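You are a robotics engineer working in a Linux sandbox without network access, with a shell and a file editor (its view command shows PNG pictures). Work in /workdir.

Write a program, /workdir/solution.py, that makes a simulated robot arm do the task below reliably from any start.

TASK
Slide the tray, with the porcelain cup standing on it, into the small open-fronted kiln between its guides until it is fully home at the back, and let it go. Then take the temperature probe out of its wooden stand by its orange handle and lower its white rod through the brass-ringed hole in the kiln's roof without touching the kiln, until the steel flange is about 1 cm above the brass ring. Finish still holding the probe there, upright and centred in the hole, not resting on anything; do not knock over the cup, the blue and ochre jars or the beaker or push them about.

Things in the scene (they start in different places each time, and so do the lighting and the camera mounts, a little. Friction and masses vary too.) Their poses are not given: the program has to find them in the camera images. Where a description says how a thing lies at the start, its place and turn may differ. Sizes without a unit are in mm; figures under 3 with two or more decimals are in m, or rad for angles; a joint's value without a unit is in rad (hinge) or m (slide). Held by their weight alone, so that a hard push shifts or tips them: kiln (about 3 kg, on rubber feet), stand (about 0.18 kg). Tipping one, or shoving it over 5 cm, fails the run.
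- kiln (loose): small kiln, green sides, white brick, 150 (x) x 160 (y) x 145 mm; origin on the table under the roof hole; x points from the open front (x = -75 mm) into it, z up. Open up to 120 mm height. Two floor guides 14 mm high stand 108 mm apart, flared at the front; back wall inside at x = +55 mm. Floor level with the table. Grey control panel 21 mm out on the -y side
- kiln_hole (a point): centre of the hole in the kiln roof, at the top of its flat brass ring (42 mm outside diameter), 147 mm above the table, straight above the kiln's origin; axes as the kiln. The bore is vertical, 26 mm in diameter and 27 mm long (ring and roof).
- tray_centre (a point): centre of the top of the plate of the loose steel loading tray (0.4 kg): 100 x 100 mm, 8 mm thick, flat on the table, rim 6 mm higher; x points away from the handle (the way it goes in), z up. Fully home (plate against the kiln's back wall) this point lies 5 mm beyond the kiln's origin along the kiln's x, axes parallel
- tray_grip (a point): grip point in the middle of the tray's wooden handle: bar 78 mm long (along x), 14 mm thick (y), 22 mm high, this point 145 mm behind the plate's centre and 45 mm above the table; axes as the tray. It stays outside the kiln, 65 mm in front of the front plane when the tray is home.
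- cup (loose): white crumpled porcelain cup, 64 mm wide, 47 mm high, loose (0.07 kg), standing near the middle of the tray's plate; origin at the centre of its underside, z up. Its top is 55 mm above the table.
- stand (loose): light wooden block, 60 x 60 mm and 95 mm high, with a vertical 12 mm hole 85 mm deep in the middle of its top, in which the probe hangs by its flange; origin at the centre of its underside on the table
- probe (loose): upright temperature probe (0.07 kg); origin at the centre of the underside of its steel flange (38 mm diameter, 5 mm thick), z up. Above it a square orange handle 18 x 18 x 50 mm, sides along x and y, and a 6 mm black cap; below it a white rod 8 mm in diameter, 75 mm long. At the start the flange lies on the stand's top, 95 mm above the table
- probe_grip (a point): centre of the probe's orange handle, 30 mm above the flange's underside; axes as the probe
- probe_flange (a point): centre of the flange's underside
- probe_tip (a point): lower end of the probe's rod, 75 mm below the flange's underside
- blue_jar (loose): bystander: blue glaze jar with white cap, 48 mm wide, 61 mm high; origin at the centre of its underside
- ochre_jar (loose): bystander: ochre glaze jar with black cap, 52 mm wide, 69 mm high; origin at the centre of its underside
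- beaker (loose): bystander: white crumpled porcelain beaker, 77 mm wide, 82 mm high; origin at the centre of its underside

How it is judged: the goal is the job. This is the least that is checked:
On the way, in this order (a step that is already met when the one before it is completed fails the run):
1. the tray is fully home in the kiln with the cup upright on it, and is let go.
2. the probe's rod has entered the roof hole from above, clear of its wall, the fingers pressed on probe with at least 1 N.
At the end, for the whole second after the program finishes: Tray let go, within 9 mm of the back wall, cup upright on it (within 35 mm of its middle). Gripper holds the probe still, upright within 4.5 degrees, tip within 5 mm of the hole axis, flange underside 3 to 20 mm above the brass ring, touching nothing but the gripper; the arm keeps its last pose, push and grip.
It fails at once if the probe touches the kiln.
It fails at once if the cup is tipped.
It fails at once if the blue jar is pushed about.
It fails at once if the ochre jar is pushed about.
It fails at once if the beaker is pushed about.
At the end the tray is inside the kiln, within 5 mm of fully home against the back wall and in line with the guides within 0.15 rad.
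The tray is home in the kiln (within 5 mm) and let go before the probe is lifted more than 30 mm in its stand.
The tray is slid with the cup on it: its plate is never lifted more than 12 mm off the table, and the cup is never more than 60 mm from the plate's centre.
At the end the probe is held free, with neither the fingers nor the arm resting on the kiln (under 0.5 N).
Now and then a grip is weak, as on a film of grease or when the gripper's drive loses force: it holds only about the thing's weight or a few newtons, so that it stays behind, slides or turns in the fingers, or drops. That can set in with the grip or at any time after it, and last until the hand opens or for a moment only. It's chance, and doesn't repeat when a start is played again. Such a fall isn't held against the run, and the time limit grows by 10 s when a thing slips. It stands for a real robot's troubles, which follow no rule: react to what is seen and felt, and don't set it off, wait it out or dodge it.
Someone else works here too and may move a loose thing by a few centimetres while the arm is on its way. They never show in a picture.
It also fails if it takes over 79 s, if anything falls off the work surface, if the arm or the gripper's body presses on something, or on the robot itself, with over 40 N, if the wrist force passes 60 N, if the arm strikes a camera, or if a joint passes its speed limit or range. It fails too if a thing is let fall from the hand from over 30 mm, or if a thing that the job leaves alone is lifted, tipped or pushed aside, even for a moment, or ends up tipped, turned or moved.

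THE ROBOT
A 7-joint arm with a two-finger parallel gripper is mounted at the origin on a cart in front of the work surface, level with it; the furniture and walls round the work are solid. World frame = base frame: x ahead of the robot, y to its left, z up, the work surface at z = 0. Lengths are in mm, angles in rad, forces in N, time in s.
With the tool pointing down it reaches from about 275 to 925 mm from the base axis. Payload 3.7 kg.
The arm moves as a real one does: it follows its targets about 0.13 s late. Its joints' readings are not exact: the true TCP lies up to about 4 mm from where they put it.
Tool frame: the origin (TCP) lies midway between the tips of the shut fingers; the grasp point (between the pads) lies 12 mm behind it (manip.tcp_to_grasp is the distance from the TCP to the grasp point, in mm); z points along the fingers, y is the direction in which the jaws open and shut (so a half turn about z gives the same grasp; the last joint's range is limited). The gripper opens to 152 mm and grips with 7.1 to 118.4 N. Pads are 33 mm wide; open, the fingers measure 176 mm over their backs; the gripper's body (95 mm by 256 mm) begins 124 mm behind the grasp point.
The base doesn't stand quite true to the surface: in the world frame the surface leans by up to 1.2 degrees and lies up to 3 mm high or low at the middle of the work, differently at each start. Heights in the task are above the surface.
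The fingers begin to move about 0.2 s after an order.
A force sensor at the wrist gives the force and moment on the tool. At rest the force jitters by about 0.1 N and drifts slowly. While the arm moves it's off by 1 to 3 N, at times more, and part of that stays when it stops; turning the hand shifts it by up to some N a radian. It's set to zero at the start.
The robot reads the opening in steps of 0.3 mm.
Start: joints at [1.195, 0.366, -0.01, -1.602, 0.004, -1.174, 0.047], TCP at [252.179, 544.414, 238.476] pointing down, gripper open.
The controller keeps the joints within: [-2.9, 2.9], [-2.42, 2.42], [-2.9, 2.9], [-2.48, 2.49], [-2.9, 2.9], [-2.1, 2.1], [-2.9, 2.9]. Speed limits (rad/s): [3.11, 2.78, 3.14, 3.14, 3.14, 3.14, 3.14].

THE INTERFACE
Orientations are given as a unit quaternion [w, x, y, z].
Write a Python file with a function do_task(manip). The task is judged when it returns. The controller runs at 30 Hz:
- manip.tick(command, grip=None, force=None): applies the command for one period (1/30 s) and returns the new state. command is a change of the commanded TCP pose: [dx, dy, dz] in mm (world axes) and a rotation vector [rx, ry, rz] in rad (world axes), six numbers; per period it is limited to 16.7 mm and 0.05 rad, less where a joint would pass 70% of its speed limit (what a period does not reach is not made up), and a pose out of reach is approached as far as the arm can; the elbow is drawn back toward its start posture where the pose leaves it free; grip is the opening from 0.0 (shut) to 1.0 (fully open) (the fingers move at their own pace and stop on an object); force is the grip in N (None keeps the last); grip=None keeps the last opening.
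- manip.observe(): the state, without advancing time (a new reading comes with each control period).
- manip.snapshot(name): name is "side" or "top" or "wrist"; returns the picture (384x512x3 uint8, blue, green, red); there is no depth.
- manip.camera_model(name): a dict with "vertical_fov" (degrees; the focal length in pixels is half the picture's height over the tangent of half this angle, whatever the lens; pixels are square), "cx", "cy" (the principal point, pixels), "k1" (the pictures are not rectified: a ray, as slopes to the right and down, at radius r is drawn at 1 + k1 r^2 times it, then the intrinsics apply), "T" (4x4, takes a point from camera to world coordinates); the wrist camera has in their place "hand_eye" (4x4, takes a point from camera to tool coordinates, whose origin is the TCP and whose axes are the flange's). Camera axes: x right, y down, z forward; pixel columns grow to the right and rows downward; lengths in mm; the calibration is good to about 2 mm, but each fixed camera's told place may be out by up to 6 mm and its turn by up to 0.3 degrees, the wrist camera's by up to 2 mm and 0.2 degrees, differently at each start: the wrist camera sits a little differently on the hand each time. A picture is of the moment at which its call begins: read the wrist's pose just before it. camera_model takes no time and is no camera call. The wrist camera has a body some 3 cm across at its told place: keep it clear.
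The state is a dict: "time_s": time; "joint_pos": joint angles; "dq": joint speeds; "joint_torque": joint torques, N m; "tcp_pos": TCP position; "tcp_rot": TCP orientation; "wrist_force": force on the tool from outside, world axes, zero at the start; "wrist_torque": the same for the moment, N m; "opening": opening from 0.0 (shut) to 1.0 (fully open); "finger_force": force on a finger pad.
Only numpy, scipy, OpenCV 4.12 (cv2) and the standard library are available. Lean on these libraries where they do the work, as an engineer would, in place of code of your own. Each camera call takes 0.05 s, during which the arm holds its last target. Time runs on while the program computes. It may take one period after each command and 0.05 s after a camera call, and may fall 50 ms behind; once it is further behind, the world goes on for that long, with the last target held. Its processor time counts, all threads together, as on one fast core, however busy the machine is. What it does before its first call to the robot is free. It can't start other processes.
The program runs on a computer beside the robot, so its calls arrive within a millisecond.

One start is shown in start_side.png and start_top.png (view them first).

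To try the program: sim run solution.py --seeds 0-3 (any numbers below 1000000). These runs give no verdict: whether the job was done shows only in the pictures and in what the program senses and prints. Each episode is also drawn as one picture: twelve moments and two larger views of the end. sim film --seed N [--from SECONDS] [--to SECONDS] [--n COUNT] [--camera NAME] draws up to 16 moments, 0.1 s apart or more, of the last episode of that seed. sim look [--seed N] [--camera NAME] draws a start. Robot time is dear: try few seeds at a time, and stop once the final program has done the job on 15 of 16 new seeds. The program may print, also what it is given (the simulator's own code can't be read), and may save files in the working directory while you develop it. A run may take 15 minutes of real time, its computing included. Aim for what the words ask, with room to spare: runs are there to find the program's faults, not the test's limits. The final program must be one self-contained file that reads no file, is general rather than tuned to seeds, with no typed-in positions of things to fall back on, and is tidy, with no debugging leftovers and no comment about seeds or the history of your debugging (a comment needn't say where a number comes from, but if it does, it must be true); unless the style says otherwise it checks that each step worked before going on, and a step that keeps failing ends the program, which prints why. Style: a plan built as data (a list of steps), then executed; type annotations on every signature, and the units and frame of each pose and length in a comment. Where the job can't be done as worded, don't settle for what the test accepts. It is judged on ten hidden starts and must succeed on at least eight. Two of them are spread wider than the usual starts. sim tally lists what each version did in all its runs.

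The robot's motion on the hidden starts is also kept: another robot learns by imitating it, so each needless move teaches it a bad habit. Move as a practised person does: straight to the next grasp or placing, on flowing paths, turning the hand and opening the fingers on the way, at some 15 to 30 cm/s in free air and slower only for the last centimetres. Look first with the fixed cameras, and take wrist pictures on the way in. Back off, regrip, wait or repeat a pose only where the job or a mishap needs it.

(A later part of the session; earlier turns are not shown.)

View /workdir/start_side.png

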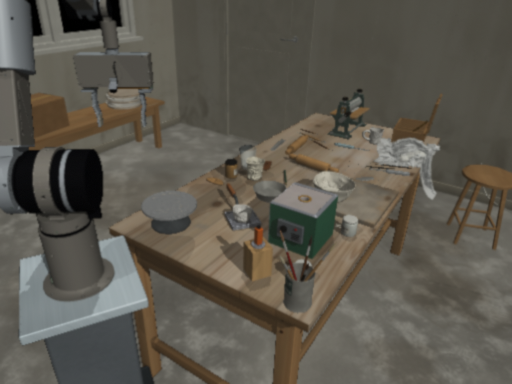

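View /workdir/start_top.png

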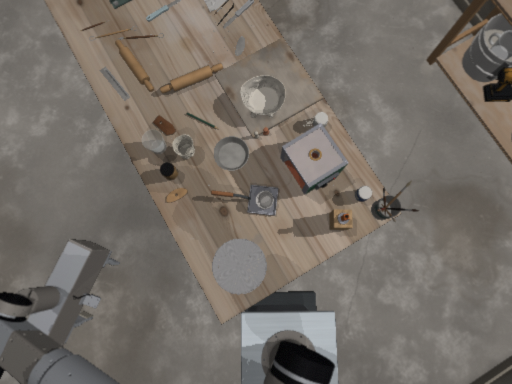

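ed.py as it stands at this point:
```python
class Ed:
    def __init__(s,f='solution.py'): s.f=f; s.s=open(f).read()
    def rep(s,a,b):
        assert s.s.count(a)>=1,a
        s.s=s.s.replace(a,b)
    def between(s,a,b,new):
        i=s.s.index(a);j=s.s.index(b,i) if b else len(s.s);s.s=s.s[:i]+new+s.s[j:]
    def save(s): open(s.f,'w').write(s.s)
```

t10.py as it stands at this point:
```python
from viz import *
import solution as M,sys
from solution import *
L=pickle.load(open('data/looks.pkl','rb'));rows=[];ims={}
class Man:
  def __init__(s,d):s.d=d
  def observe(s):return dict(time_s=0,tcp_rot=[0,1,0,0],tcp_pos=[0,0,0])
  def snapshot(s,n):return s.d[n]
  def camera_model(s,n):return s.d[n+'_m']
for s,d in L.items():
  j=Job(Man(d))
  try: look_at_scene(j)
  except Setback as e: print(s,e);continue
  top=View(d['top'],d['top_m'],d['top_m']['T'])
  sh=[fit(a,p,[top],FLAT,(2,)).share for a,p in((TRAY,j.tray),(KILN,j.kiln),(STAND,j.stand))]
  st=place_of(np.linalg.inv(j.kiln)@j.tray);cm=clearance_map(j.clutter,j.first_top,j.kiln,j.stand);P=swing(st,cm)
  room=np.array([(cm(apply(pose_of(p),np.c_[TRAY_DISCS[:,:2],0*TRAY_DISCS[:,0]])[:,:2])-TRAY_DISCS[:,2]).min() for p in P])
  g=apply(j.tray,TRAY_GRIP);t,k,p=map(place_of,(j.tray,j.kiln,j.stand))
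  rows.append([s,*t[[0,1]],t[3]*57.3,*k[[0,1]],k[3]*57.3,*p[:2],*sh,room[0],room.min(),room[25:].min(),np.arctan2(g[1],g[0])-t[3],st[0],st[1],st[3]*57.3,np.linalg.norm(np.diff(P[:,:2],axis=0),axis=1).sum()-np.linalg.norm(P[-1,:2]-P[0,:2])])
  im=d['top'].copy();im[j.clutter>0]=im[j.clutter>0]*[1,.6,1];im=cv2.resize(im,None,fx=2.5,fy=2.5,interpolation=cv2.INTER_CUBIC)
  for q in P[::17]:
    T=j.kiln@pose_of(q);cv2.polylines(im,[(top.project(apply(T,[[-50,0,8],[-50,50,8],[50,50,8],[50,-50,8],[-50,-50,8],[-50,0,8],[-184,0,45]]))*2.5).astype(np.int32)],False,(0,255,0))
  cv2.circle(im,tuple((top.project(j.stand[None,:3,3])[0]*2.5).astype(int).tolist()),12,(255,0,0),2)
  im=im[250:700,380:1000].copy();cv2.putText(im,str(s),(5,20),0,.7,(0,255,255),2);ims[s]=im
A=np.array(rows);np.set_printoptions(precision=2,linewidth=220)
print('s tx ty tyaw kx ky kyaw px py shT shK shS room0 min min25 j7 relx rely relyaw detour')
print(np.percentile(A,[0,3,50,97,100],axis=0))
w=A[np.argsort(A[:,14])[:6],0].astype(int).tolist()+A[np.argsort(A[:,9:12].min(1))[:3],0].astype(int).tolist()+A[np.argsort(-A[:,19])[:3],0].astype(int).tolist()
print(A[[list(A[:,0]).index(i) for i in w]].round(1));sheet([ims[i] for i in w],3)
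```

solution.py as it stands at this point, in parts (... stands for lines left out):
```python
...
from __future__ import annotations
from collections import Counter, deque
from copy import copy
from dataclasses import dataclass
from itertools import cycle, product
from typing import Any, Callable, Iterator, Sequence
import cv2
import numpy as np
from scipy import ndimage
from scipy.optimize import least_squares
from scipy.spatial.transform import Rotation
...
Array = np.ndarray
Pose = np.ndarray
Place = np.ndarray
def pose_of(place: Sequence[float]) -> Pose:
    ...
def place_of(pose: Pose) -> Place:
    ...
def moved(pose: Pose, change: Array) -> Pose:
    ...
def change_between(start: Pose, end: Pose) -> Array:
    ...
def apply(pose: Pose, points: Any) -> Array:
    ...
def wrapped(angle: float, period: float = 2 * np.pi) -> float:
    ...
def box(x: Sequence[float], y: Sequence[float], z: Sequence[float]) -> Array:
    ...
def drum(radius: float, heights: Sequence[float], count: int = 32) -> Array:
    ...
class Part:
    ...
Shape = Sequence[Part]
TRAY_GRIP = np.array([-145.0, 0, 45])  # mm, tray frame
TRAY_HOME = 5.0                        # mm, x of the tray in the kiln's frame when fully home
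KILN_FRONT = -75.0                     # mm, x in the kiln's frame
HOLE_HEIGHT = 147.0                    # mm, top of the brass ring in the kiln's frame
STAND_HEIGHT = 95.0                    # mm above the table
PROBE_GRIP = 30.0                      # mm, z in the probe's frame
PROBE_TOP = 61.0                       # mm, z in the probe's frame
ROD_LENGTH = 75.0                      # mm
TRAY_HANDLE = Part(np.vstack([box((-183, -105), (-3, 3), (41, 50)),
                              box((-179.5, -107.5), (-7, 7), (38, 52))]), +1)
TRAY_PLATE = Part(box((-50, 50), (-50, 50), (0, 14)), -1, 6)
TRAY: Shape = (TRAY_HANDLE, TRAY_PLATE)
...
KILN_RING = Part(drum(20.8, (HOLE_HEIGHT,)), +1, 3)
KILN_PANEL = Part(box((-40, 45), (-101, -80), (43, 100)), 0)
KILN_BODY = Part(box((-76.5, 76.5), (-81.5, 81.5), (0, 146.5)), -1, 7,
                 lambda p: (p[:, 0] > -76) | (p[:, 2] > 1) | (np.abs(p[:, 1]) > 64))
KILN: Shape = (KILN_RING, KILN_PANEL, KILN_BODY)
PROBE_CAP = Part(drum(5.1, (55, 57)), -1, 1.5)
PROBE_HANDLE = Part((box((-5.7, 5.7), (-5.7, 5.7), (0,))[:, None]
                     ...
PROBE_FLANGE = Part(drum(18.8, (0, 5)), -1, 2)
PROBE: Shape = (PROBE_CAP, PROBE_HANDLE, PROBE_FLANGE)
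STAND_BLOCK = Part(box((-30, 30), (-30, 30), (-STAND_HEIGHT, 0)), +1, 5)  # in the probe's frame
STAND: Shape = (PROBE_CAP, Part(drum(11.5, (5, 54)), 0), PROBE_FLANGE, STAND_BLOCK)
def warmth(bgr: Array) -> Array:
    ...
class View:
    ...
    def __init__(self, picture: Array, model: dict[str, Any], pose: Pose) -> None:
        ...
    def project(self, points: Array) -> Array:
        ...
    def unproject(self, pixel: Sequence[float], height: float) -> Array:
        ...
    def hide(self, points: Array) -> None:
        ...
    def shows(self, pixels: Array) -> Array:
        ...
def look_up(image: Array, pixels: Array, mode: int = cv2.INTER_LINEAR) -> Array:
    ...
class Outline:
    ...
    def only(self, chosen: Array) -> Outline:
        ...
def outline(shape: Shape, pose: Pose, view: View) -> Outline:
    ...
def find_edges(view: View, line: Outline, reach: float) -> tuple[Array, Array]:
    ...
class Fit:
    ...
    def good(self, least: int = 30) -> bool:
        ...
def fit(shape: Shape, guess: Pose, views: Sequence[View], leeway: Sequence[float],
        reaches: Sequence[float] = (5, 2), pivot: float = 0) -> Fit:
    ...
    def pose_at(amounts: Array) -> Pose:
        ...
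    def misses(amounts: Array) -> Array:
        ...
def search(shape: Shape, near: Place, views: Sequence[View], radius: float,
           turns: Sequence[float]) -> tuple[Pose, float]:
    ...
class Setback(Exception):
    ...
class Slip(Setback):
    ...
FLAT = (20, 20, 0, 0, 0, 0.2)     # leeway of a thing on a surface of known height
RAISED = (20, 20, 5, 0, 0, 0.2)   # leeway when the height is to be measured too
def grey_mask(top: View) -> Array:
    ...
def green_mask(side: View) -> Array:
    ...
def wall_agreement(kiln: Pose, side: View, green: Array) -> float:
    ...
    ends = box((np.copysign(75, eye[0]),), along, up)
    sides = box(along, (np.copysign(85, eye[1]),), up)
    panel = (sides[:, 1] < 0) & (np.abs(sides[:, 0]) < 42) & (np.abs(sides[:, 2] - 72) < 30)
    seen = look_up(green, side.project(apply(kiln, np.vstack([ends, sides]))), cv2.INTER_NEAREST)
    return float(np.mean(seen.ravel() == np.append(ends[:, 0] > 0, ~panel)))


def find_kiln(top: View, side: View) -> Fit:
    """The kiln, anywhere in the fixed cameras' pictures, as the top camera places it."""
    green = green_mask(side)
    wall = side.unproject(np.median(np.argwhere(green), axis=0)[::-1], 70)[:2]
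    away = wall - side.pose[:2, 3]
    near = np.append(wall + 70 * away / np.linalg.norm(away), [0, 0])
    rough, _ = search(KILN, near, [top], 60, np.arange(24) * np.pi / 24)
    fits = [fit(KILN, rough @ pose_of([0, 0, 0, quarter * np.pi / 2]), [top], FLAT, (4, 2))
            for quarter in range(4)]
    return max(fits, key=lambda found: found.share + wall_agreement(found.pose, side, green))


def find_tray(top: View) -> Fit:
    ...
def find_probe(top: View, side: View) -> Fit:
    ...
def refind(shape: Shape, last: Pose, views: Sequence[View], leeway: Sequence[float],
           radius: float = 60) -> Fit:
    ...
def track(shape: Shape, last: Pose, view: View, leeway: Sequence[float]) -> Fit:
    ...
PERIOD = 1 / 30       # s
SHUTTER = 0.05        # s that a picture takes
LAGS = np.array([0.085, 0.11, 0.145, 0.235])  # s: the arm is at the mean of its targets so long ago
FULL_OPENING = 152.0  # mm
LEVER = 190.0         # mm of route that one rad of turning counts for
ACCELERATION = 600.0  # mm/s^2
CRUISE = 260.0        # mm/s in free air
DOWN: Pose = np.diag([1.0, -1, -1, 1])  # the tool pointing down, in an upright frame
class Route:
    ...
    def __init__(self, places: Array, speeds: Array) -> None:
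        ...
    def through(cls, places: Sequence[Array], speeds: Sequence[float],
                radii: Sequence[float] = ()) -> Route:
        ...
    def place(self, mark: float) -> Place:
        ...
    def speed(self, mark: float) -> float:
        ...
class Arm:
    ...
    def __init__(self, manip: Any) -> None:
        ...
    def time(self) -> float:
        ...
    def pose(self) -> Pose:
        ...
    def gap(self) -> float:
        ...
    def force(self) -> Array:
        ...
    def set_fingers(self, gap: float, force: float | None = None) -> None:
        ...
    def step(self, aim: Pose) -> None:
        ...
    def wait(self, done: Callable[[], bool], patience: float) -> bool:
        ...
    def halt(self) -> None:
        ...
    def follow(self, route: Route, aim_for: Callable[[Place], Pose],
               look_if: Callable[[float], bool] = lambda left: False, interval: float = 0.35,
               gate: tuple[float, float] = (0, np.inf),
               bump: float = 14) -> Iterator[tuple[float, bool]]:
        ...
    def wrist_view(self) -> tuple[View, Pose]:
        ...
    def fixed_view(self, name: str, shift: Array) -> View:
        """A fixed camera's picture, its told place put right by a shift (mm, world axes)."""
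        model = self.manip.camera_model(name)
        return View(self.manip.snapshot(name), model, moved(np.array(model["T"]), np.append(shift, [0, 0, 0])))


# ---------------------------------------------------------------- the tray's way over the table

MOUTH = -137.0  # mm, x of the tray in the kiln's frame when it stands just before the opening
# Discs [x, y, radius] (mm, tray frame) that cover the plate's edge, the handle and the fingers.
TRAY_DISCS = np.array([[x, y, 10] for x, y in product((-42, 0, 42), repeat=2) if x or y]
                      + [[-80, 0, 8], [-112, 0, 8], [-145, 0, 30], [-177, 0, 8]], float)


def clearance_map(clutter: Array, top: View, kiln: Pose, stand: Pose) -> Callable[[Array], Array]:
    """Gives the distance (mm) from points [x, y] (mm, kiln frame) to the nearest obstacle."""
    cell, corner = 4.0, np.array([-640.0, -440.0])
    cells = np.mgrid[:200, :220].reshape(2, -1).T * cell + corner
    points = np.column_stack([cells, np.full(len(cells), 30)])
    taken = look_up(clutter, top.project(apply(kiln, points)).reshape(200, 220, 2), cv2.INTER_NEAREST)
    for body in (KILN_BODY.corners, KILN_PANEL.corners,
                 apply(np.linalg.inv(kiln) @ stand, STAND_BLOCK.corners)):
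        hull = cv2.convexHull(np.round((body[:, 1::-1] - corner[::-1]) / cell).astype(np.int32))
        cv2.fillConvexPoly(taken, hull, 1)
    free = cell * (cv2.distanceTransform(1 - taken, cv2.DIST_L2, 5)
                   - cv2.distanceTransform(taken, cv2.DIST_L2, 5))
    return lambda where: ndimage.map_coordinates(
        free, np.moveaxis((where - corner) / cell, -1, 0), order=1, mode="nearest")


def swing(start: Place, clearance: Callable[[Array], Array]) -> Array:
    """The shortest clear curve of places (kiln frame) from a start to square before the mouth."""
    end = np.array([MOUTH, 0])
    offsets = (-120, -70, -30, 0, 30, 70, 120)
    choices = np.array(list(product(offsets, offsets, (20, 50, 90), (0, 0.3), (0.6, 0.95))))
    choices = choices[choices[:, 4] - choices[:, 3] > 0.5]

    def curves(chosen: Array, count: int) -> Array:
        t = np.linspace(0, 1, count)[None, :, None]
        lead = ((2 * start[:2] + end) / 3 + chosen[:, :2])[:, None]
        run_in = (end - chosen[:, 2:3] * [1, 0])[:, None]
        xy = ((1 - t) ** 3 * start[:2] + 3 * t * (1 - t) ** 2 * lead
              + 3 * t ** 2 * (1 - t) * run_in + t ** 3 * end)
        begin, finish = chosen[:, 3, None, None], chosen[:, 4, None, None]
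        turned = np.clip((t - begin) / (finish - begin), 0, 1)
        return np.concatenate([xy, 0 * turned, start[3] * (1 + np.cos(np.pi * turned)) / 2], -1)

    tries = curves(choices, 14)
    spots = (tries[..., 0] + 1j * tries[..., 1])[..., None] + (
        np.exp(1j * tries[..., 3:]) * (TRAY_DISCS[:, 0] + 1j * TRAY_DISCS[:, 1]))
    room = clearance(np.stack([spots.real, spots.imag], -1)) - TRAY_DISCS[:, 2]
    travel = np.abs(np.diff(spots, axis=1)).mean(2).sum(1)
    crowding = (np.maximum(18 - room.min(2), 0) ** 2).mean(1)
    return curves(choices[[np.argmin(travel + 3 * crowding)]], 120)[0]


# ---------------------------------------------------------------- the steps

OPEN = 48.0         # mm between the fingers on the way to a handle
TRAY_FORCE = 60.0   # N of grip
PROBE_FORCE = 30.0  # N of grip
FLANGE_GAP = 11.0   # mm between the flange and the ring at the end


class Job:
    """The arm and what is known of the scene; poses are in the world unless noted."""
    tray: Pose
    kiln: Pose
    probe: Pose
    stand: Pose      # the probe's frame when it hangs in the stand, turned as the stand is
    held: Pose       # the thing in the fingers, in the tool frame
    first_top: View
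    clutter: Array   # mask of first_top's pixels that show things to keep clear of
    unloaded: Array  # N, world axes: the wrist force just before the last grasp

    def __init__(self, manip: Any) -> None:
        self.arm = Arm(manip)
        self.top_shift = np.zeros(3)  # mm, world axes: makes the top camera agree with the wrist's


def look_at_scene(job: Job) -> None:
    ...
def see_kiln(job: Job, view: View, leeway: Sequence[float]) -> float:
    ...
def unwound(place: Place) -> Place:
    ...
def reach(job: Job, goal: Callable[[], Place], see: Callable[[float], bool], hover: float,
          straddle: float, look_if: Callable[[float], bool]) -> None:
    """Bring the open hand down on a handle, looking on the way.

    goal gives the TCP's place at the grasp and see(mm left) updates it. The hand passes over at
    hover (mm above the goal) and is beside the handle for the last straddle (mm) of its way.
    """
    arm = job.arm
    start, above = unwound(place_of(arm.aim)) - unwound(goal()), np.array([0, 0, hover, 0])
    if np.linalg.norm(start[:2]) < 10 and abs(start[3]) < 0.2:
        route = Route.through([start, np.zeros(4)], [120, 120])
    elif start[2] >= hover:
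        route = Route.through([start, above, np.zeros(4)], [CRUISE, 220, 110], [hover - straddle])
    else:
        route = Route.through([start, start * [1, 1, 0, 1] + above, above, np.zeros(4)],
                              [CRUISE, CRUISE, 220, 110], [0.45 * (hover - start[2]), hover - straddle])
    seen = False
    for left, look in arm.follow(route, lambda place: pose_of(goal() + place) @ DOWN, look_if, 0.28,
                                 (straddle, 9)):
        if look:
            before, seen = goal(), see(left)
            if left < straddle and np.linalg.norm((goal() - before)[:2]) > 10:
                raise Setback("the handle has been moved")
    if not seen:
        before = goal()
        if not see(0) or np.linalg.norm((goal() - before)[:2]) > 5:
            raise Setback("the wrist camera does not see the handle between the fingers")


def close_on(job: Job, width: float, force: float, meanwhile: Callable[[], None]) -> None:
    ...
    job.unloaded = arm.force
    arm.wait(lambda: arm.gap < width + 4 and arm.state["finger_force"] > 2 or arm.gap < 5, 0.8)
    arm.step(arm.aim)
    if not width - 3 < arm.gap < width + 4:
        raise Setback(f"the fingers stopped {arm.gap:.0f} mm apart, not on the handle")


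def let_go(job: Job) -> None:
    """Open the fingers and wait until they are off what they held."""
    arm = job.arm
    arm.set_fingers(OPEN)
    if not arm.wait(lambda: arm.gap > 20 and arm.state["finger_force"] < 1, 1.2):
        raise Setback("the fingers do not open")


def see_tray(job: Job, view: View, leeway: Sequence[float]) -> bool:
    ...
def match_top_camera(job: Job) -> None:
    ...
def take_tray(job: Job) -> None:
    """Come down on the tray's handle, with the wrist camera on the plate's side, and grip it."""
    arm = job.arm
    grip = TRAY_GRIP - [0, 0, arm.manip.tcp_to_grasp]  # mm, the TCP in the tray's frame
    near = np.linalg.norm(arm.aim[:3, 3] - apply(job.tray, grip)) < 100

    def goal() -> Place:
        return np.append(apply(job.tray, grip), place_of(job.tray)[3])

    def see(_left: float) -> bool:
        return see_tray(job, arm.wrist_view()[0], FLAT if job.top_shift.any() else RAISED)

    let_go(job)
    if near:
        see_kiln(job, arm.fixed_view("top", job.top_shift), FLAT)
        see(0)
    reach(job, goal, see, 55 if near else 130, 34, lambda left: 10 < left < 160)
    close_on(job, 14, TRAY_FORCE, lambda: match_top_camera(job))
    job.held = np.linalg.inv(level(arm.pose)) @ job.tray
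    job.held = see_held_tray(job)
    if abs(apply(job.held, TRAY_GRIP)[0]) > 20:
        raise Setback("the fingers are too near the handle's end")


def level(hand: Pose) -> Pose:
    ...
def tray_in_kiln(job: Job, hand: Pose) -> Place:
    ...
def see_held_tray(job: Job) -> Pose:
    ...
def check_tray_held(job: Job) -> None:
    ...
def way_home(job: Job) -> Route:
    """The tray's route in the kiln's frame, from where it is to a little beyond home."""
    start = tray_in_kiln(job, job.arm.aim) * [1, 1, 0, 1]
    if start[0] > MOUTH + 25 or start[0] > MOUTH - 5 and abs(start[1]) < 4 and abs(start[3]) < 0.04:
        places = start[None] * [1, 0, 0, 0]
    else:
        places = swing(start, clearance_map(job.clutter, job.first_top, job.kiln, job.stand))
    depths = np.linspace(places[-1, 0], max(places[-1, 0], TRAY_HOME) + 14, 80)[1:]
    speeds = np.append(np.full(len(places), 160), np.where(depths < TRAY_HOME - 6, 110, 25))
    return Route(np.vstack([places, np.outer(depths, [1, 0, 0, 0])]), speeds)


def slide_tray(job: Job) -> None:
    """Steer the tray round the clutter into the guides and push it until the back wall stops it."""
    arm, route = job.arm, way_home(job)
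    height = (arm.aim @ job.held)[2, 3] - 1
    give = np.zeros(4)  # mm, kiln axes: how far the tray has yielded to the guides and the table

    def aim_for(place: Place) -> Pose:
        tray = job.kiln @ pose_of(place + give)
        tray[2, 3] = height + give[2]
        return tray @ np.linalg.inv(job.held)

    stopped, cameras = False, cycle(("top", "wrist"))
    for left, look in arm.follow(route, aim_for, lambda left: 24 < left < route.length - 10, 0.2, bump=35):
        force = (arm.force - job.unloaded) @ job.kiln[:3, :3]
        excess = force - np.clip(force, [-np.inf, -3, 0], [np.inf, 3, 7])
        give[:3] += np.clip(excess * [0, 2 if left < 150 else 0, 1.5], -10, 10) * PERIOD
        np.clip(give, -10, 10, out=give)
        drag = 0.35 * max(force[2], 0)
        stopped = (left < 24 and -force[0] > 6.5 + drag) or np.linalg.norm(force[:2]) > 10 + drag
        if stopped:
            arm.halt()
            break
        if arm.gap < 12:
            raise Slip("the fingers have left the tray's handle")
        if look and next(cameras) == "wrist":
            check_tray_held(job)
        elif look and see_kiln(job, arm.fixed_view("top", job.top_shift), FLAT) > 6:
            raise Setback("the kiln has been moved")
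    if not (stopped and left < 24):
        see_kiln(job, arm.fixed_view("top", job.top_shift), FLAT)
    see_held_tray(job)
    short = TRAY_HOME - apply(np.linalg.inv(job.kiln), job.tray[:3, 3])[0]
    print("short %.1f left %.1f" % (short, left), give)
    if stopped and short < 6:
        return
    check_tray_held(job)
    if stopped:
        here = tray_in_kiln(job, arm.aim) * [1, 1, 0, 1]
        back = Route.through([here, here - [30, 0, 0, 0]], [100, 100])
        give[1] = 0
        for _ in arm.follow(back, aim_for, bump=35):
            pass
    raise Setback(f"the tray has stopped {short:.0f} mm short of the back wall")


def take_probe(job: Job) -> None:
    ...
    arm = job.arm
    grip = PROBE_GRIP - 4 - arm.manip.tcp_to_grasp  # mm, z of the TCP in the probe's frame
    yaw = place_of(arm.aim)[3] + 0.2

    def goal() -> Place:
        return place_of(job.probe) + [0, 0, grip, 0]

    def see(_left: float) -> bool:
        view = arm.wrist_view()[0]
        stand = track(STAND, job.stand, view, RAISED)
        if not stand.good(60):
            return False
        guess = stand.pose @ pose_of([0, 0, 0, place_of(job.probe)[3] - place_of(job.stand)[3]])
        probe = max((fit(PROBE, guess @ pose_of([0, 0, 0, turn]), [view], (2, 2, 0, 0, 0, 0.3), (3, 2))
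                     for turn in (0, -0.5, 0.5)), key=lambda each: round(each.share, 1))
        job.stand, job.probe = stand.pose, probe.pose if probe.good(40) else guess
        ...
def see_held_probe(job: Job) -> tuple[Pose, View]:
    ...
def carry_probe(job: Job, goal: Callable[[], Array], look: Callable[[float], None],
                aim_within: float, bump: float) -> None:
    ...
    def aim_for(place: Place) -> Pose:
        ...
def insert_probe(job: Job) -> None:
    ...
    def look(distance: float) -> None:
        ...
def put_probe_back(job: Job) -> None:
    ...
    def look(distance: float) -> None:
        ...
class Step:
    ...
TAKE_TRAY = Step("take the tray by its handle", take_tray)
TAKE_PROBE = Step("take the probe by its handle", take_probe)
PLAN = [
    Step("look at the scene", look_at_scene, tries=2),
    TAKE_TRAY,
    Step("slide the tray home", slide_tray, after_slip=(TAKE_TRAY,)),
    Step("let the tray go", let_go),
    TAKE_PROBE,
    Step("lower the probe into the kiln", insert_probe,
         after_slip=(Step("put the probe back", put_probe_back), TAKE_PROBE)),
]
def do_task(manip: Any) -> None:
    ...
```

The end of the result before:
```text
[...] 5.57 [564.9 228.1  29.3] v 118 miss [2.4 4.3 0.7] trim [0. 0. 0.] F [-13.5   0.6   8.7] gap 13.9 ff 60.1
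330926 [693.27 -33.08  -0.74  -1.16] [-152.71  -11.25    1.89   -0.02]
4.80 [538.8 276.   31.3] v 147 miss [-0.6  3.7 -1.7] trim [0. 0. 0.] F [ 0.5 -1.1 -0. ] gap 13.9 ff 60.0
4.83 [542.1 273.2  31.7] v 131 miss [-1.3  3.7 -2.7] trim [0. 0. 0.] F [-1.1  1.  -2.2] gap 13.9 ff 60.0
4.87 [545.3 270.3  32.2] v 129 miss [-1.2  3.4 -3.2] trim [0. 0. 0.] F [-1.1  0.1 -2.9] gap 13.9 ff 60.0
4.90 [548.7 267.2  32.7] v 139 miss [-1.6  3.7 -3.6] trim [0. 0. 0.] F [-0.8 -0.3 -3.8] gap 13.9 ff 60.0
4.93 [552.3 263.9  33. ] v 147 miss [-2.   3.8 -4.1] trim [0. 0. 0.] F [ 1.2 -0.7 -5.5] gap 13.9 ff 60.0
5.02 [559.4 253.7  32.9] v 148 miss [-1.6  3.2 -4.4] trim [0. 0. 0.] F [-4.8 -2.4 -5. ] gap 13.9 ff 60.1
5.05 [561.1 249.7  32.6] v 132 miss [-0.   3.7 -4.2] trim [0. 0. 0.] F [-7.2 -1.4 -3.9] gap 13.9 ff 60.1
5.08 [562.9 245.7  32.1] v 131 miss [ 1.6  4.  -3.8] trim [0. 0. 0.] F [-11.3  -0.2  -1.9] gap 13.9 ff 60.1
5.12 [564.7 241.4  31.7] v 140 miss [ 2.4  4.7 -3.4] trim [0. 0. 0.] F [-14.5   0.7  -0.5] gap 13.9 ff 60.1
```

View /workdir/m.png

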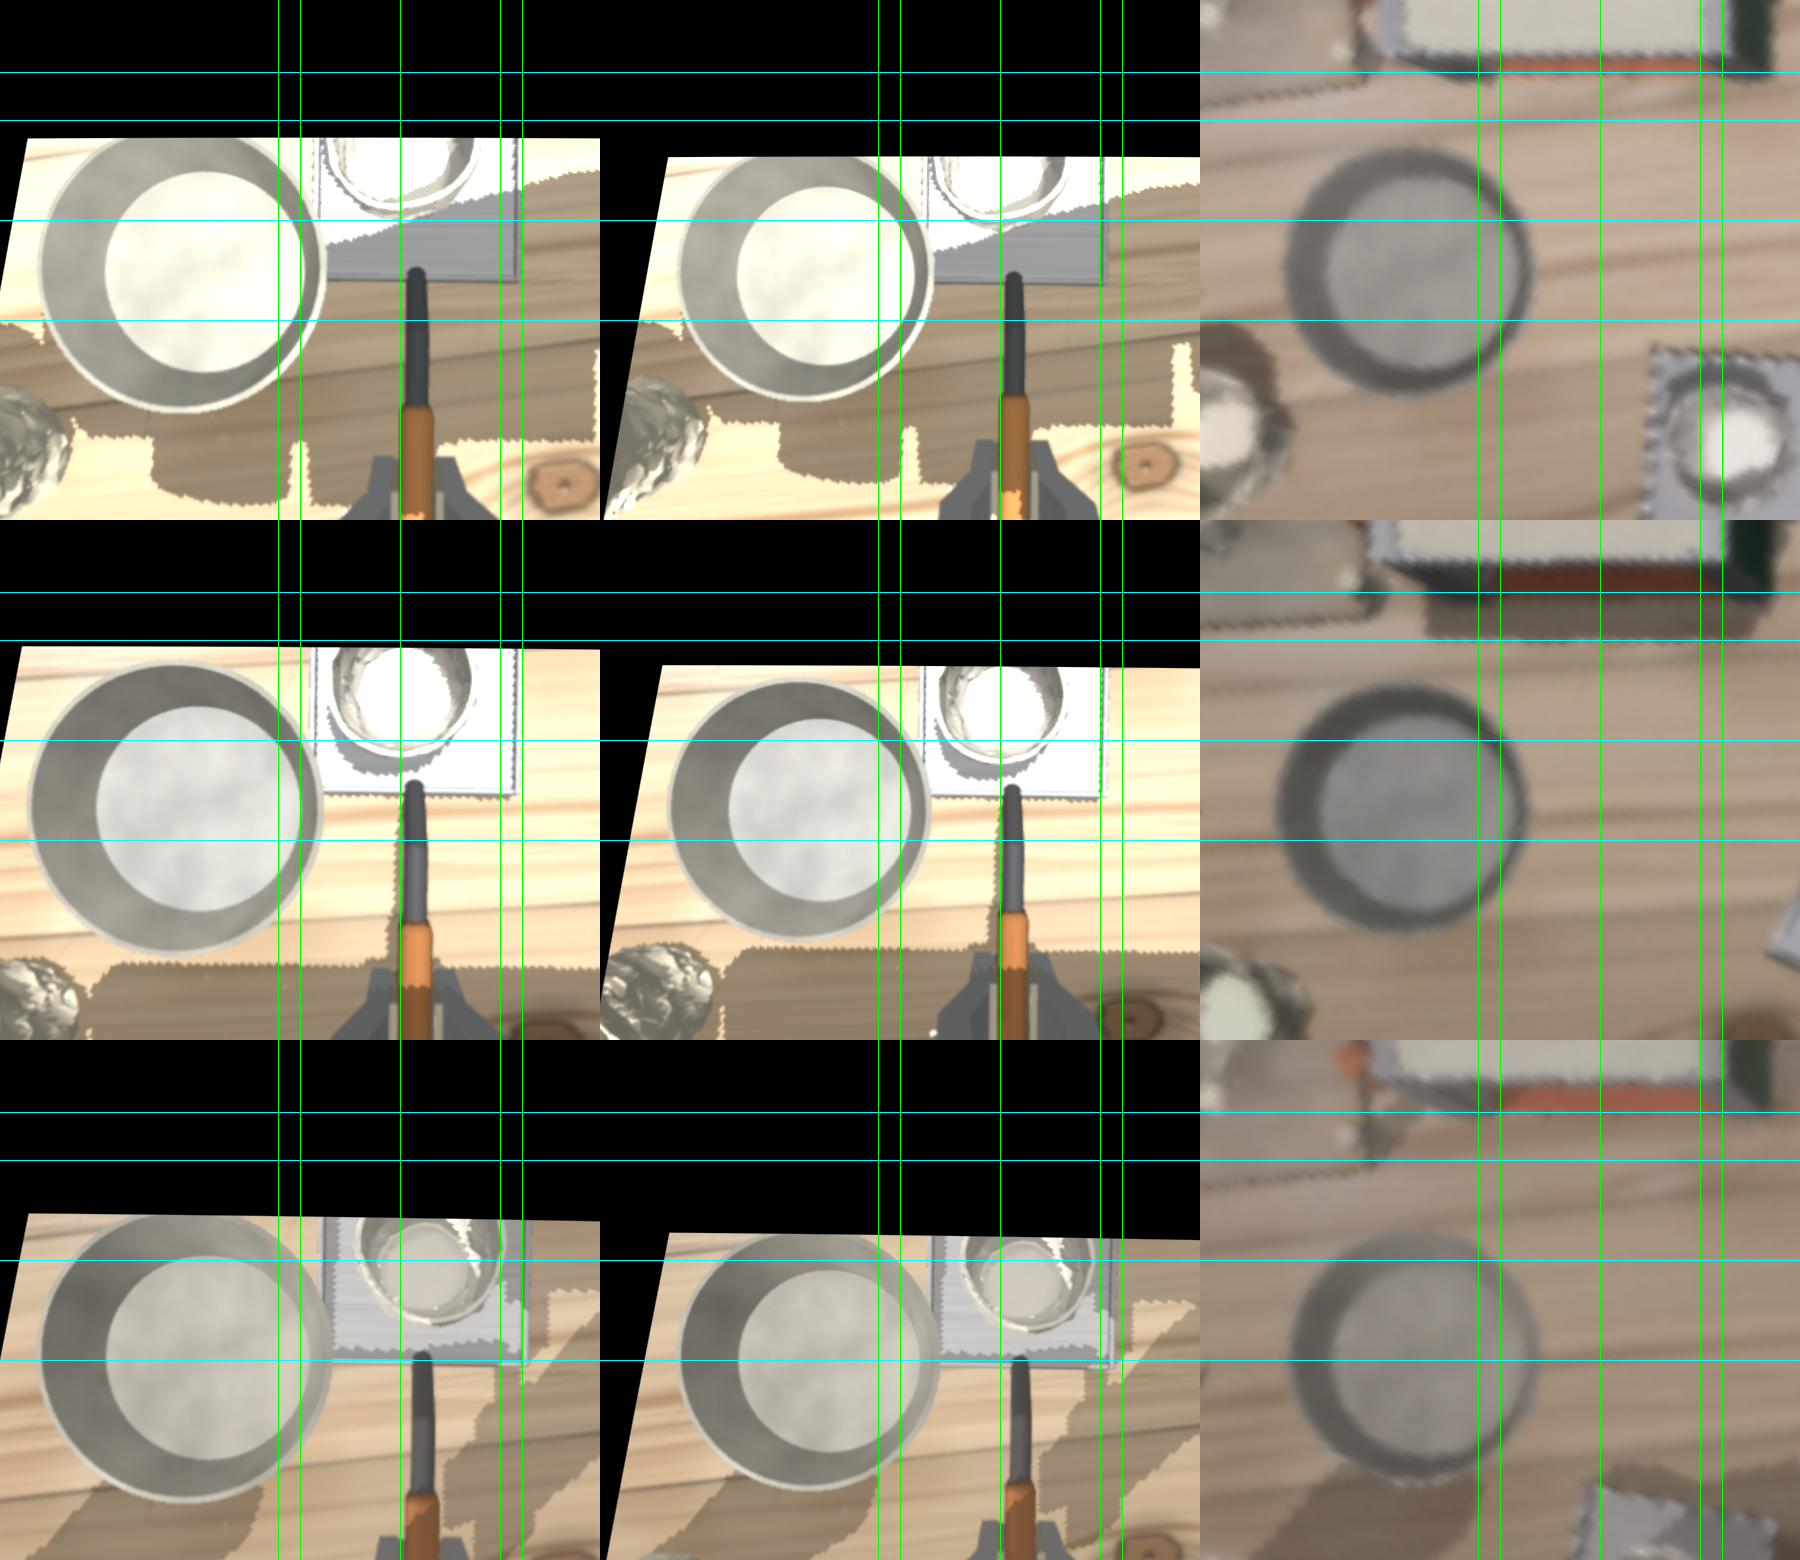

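```bash
cd /workdir; python3 - <<'E'
from ed import *
e=Ed()
e.between("MOUTH = -137.0","# ---------------------------------------------------------------- the steps",'''MOUTH = -137.0   # mm, x of the tray in the kiln's frame when it stands just before the opening
ENTERED = -55.0  # mm, the same when it is square between the guides
# The kiln's walls and flared guides on the +y side, in plan (mm, kiln frame).
KILN_PLAN = np.array([[-76, 61], [-40, 54], [55, 54], [55, 0], [76, 0], [76, 82], [-76, 82]])
# Discs [x, y, radius] (mm, tray frame) that mark the plate's edge, the handle and the fingers.
TRAY_DISCS = np.array([[x, y, 0] for x, y in product(range(-50, 51, 20), repeat=2)
                       if 50 in (abs(x), abs(y))]
                      + [[-80, 0, 8], [-112, 0, 8], [-145, 0, 26], [-177, 0, 8]], float)


class Floor:
    """The free room on the table, in the kiln's frame."""
    CELL = 2.0                           # mm
    CORNER = np.array([-600.0, -380.0])  # mm, kiln frame
    SIZE = (351, 381)                    # cells

    def __init__(self, clutter: Array, top: View, kiln: Pose, stand: Pose) -> None:
        """clutter: a mask of the top view's pixels; kiln and stand: world poses."""
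        cells = np.indices(self.SIZE).reshape(2, -1).T * self.CELL + self.CORNER
        pixels = top.project(apply(kiln, np.column_stack([cells, np.full(len(cells), 30)])))
        taken = look_up(clutter, pixels.reshape(*self.SIZE, 2), cv2.INTER_NEAREST)
        blocks = (KILN_PANEL.corners, apply(np.linalg.inv(kiln) @ stand, STAND_BLOCK.corners))
        for plan in (KILN_PLAN, KILN_PLAN * [1, -1],
                     *(cv2.convexHull(block[:, :2].astype(np.float32))[:, 0] for block in blocks)):
            cv2.fillPoly(taken, [np.round((plan - self.CORNER) / self.CELL).astype(np.int32)[:, ::-1]], 1)
        self.room = self.CELL * (cv2.distanceTransform(1 - taken, cv2.DIST_L2, 5)
                                 - cv2.distanceTransform(taken, cv2.DIST_L2, 5))

    def best(self, ways: Array) -> int:
        """Which of several lines of tray places (kiln frame) is best for shortness and room."""
        spots = (ways[..., :1] + 1j * ways[..., 1:2]
                 + np.exp(1j * ways[..., 3:]) * (TRAY_DISCS[:, 0] + 1j * TRAY_DISCS[:, 1]))
        cells = (np.stack([spots.imag, spots.real], -1) - self.CORNER[::-1]) / self.CELL
        room = look_up(self.room, cells.reshape(len(ways), -1, 2)).reshape(spots.shape)
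        crowding = np.maximum(18 - (room - TRAY_DISCS[:, 2]).min(2), 0) ** 2
        travel = np.abs(np.diff(spots, axis=1)).mean(2).sum(1)
        return int(np.argmin(travel + 3 * crowding.mean(1)))

    def entry(self) -> Array:
        """Tray places (kiln frame) through the mouth: straight, or at a slant if clutter is near."""
        x, ways = np.linspace(MOUTH, ENTERED, 28), []
        for slant, aside, straight_at in product(np.linspace(-0.3, 0.3, 13), (0, 3, 6), (-85, -70, -55)):
            left = np.clip((straight_at - x) / (straight_at - MOUTH), 0, 1)
            y = -(50 * np.sin(slant) + aside * np.sign(slant)) * left
            ways.append(np.column_stack([x, y, 0 * x, slant * left]))
        return ways[self.best(np.array(ways))]

    def swing(self, start: Place, end: Place) -> Array:
        """A short, clear curve of tray places (kiln frame) that runs into its end head on."""
        offsets = (-120, -70, -30, 0, 30, 70, 120)  # mm
        choices = np.array([[x, y, run_in, *turning] for x, y, run_in, turning in product(
            offsets, offsets, (20, 50, 90), ((0, 0.6), (0, 0.95), (0.3, 0.95)))])

        def curves(chosen: Array, count: int) -> Array:
            t = np.linspace(0, 1, count)[None, :, None]
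            lead = ((2 * start[:2] + end[:2]) / 3 + chosen[:, :2])[:, None]
            run_in = (end[:2] - chosen[:, 2:3] * [np.cos(end[3]), np.sin(end[3])])[:, None]
            xy = ((1 - t) ** 3 * start[:2] + 3 * t * (1 - t) ** 2 * lead
                  + 3 * t ** 2 * (1 - t) * run_in + t ** 3 * end[:2])
            begin, finish = chosen[:, 3, None, None], chosen[:, 4, None, None]
            to_turn = (1 + np.cos(np.pi * np.clip((t - begin) / (finish - begin), 0, 1))) / 2
            return np.concatenate([xy, 0 * to_turn, end[3] + (start[3] - end[3]) * to_turn], -1)

        return curves(choices[[self.best(curves(choices, 16))]], 120)[0]


''')
e.between("    start = tray_in_kiln(job, job.arm.aim) * [1, 1, 0, 1]\n    if start[0]","def slide_tray",'''    start = tray_in_kiln(job, job.arm.aim) * [1, 1, 0, 1]
    floor = Floor(job.clutter, job.first_top, job.kiln, job.stand)
    entry = floor.entry()
    depths = np.linspace(ENTERED, max(start[0], TRAY_HOME) + 14, 60)[1:]
    places = np.vstack([entry, np.outer(depths, [1, 0, 0, 0])])
    speeds = np.where(places[:, 0] > TRAY_HOME - 6, 25, np.where(np.abs(places[:, 3]) > 0.03, 60, 110))
    off = np.abs(start - entry[0])
    if start[0] > MOUTH + 25 or (start[0] > MOUTH - 5 and off[1] < 4 and off[3] < 0.04):
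        return Route(places[places[:, 0] >= start[0]], speeds[places[:, 0] >= start[0]])
    swing = floor.swing(start, entry[0])[:-1]
    return Route(np.vstack([swing, places]), np.append(np.full(len(swing), 160), speeds))


''')
e.rep("""    return max(fits, key=lambda found: found.share + wall_agreement(found.pose, side, green))""","""    return max(fits, key=lambda found: found.share + wall_agreement(found.pose, side, green)
               + 3 * sill_redness(found.pose, top))""")
e.rep('''def find_kiln(''','''def sill_redness(kiln: Pose, top: View) -> float:
    """Red against green where the kiln's red floor should show at its open front."""
    sill = apply(kiln, box((-70,), np.linspace(-45, 45, 7), (0,)))
    _, green, red = look_up(top.bgr, top.project(sill))[:, 0].T
    return float(np.median((red - green) / (red + green + 6)))


def find_kiln(''')
e.rep("OPEN = 48.0         # mm between the fingers on the way to a handle\n","TRAY_OPEN = 36.0    # mm between the fingers round the tray's handle\nPROBE_OPEN = 48.0   # mm between the fingers round the probe's handle\n")
e.rep('''def let_go(job: Job) -> None:
    """Open the fingers and wait until they are off what they held."""
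    arm = job.arm
    arm.set_fingers(OPEN)''','''def let_go(job: Job, gap: float = TRAY_OPEN) -> None:
    """Open the fingers to a gap (mm) and wait until they are off what they held."""
    arm = job.arm
    arm.set_fingers(gap)''')
e.rep("grip = TRAY_GRIP - [0, 0, arm.manip.tcp_to_grasp]","grip = TRAY_GRIP + [0, 0, 3 - arm.manip.tcp_to_grasp]")
e.rep("""    def see(_left: float) -> bool:
        view = arm.wrist_view()[0]
""","""    def see(_left: float) -> bool:
        view = arm.wrist_view()[0]
        arm.set_fingers(PROBE_OPEN)
""")
e.rep("(straddle, 9)","(straddle, 8)")
e.save()
E
python3 - <<'E'
import re
s=open('/workdir/t10.py').read()
s=s.replace("cm=clearance_map(j.clutter,j.first_top,j.kiln,j.stand);P=swing(st,cm)","t0=time.time();fl=Floor(j.clutter,j.first_top,j.kiln,j.stand);en=fl.entry();P=fl.swing(st,en[0]);dt=time.time()-t0;cm=lambda w:ndimage.map_coordinates(fl.room,((w-fl.CORNER)/2).T,order=1)")
s=s.replace("import solution as M,sys","import solution as M,sys,time").replace("P[0,:2])])","P[0,:2]),en[0,3],dt])").replace("for q in P[::17]:","for q in [*P[::24],*en[::9]]:")
s=s.replace("w=A[np.argsort(A[:,14])[:6],0].astype(int).tolist()+A[np.argsort(A[:,9:12].min(1))[:3],0].astype(int).tolist()+A[np.argsort(-A[:,19])[:3],0].astype(int).tolist()","print(A[A[:,20]!=0][:,[0,20]].T);w=list(dict.fromkeys(A[np.argsort(-abs(A[:,20]))[:8],0].astype(int).tolist()+A[np.argsort(A[:,14])[:8],0].astype(int).tolist()+A[np.argsort(-A[:,19])[:8],0].astype(int).tolist()))[:12]")
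s=s.replace("  im=d['top'].copy()","""  lv=top.warmth*850;sp=cv2.threshold(np.clip(lv,0,255).astype(np.uint8),0,1,cv2.THRESH_OTSU)[0];n,lab=cv2.connectedComponents(j.clutter)
  for nm,pt in(('bowl',[700,195,0]),('streak',[580,-70,0])):
    u=top.project(np.array([pt]))[0].astype(int);win=lab[u[1]-14:u[1]+14,u[0]-14:u[0]+14]
    if win.max()>0: m=lab==win.max();ST.setdefault(nm,[]).append([np.percentile(lv[m],50)-sp,np.percentile(lv[m],20)-sp])
  im=d['top'].copy()""").replace("rows=[];","rows=[];ST={};")+"\nfor k,v in ST.items(): print(k,len(v),np.percentile(v,[0,10,50,90,100],axis=0).T)\n"
open('/workdir/t10.py','w').write(s)
E
OMP_NUM_THREADS=1 python3 t10.py
```

View /workdir/m.png

```text
207 the kiln is not recognised in the fixed cameras' pictures
s tx ty tyaw kx ky kyaw px py shT shK shS room0 min min25 j7 relx rely relyaw detour
[[ 100.    427.21   18.47 -122.69  583.71 -196.22  -69.11  392.29 -232.4     0.65    0.56    0.48  -26.    -26.    -16.02    1.57 -466.33 -165.29  -64.35    0.     -0.1     0.07]
 [ 103.54  437.51   23.65 -105.84  600.05 -183.15  -68.53  397.07 -203.91    0.76    0.65    0.65  -18.9   -18.91   10.14    1.66 -427.43 -143.76  -47.14    0.01    0.      0.07]
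 [ 159.    486.71  147.01  -87.77  646.28  -78.8   -60.04  431.16 -132.32    0.96    0.87    0.8    27.27   14.8    14.8     2.05 -270.27  -19.28  -25.85    0.37    0.      0.08]
 [ 215.46  560.27  272.36  -57.77  689.82  -12.87  -52.94  483.84  -14.61    1.      1.      0.87   62.32   14.8    14.8     2.34 -161.06   85.12    6.94    9.44    0.15    0.08]
 [ 219.    591.26  286.66  -48.79  699.9     3.36  -51.71  497.26   17.92    1.      1.      0.88   79.61   14.8    14.8     2.48 -143.59  111.34   13.68   22.66    0.3     0.09]]
[[100.   109.   114.   122.   126.   139.   141.   145.   154.   158.   160.   167.   169.   172.   175.   199.  ]
 [  0.1    0.15   0.1    0.15  -0.1    0.3    0.15   0.1    0.05   0.05  -0.05   0.05   0.05   0.3    0.05   0.3 ]]
[[ 139.   512.9  216.5  -71.7  669.4   -8.6  -68.6  458.2   17.9    1.     0.9    0.8   22.6    7.2    7.2    1.9 -266.6  -63.6   -3.1    9.9    0.3    0.1]
 [ 172.   457.9  129.1  -94.1  688.4  -20.8  -64.6  497.3 -117.5    1.     0.9    0.8   13.    10.1   10.1    2.2 -234.3 -144.   -29.5    3.7    0.3    0.1]
 [ 199.   541.1  259.1  -77.3  675.2  -20.1  -68.4  459.6    2.2    0.9    0.8    0.7    4.5    4.5   10.2    2.  -309.   -21.8   -8.9    6.8    0.3    0.1]
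 [ 109.   474.3   19.4  -86.5  688.7  -43.2  -64.   480.6 -148.5    1.     0.9    0.9   42.7   11.4   11.4    1.8 -150.2 -165.3  -22.4   11.3    0.1    0.1]
 [ 141.   477.9  190.   -98.   648.     3.4  -68.4  427.3  -18.1    0.9    0.8    0.7   25.9   10.2   10.2    2.3 -236.2  -89.3  -29.7    0.8    0.1    0.1]
 [ 122.   506.    38.   -97.3  680.4  -41.8  -66.1  463.1 -117.6    0.9    0.9    0.8   23.9   11.4   11.4    2.  -143.6 -127.1  -31.2   22.7    0.1    0.1]
 [ 126.   566.2  155.2  -73.2  599.   -69.8  -52.4  399.9 -140.8    1.     0.9    0.8   27.3   11.9   11.9    1.8 -198.3  111.3  -20.8    2.1   -0.1    0.1]
 [ 145.   559.5   95.8  -87.8  689.2  -47.1  -65.   463.7  -58.5    1.     1.     0.8   41.    11.9   11.9    1.9 -184.4  -57.1  -22.8    5.5    0.1    0.1]
 [ 160.   449.1  233.7  -87.9  649.9 -144.2  -58.7  434.7 -189.4    0.9    0.8    0.8   -3.2  -16.   -16.     2.2 -427.2   25.2  -29.3    0.    -0.1    0.1]
 [ 154.   476.9  209.9  -82.8  671.5  -27.4  -64.9  464.1  -90.8    1.     1.     0.8   27.5    9.4    9.4    2.1 -297.4  -75.7  -17.9    3.4    0.     0.1]
 [ 107.   438.    42.   -76.8  643.2 -107.2  -56.9  415.5 -205.4    1.     0.9    0.8  -16.5  -16.5   14.8    1.8 -237.   -90.5  -19.9   19.5    0.     0.1]
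 [ 179.   436.5   40.2  -88.6  625.2  -46.9  -67.6  406.8 -139.     0.9    0.8    0.7   10.7   10.7   14.8    2.  -152.4 -141.3  -21.     9.1    0.     0.1]]
bowl 119 [[-80.59 -63.01 -42.19 -14.34 -12.83]
 [-90.44 -66.88 -47.75 -33.11 -30.47]]
streak 3 [[-14.64 -13.9  -10.97 -10.11  -9.89]
 [-17.74 -17.64 -17.24 -14.03 -13.23]]
```

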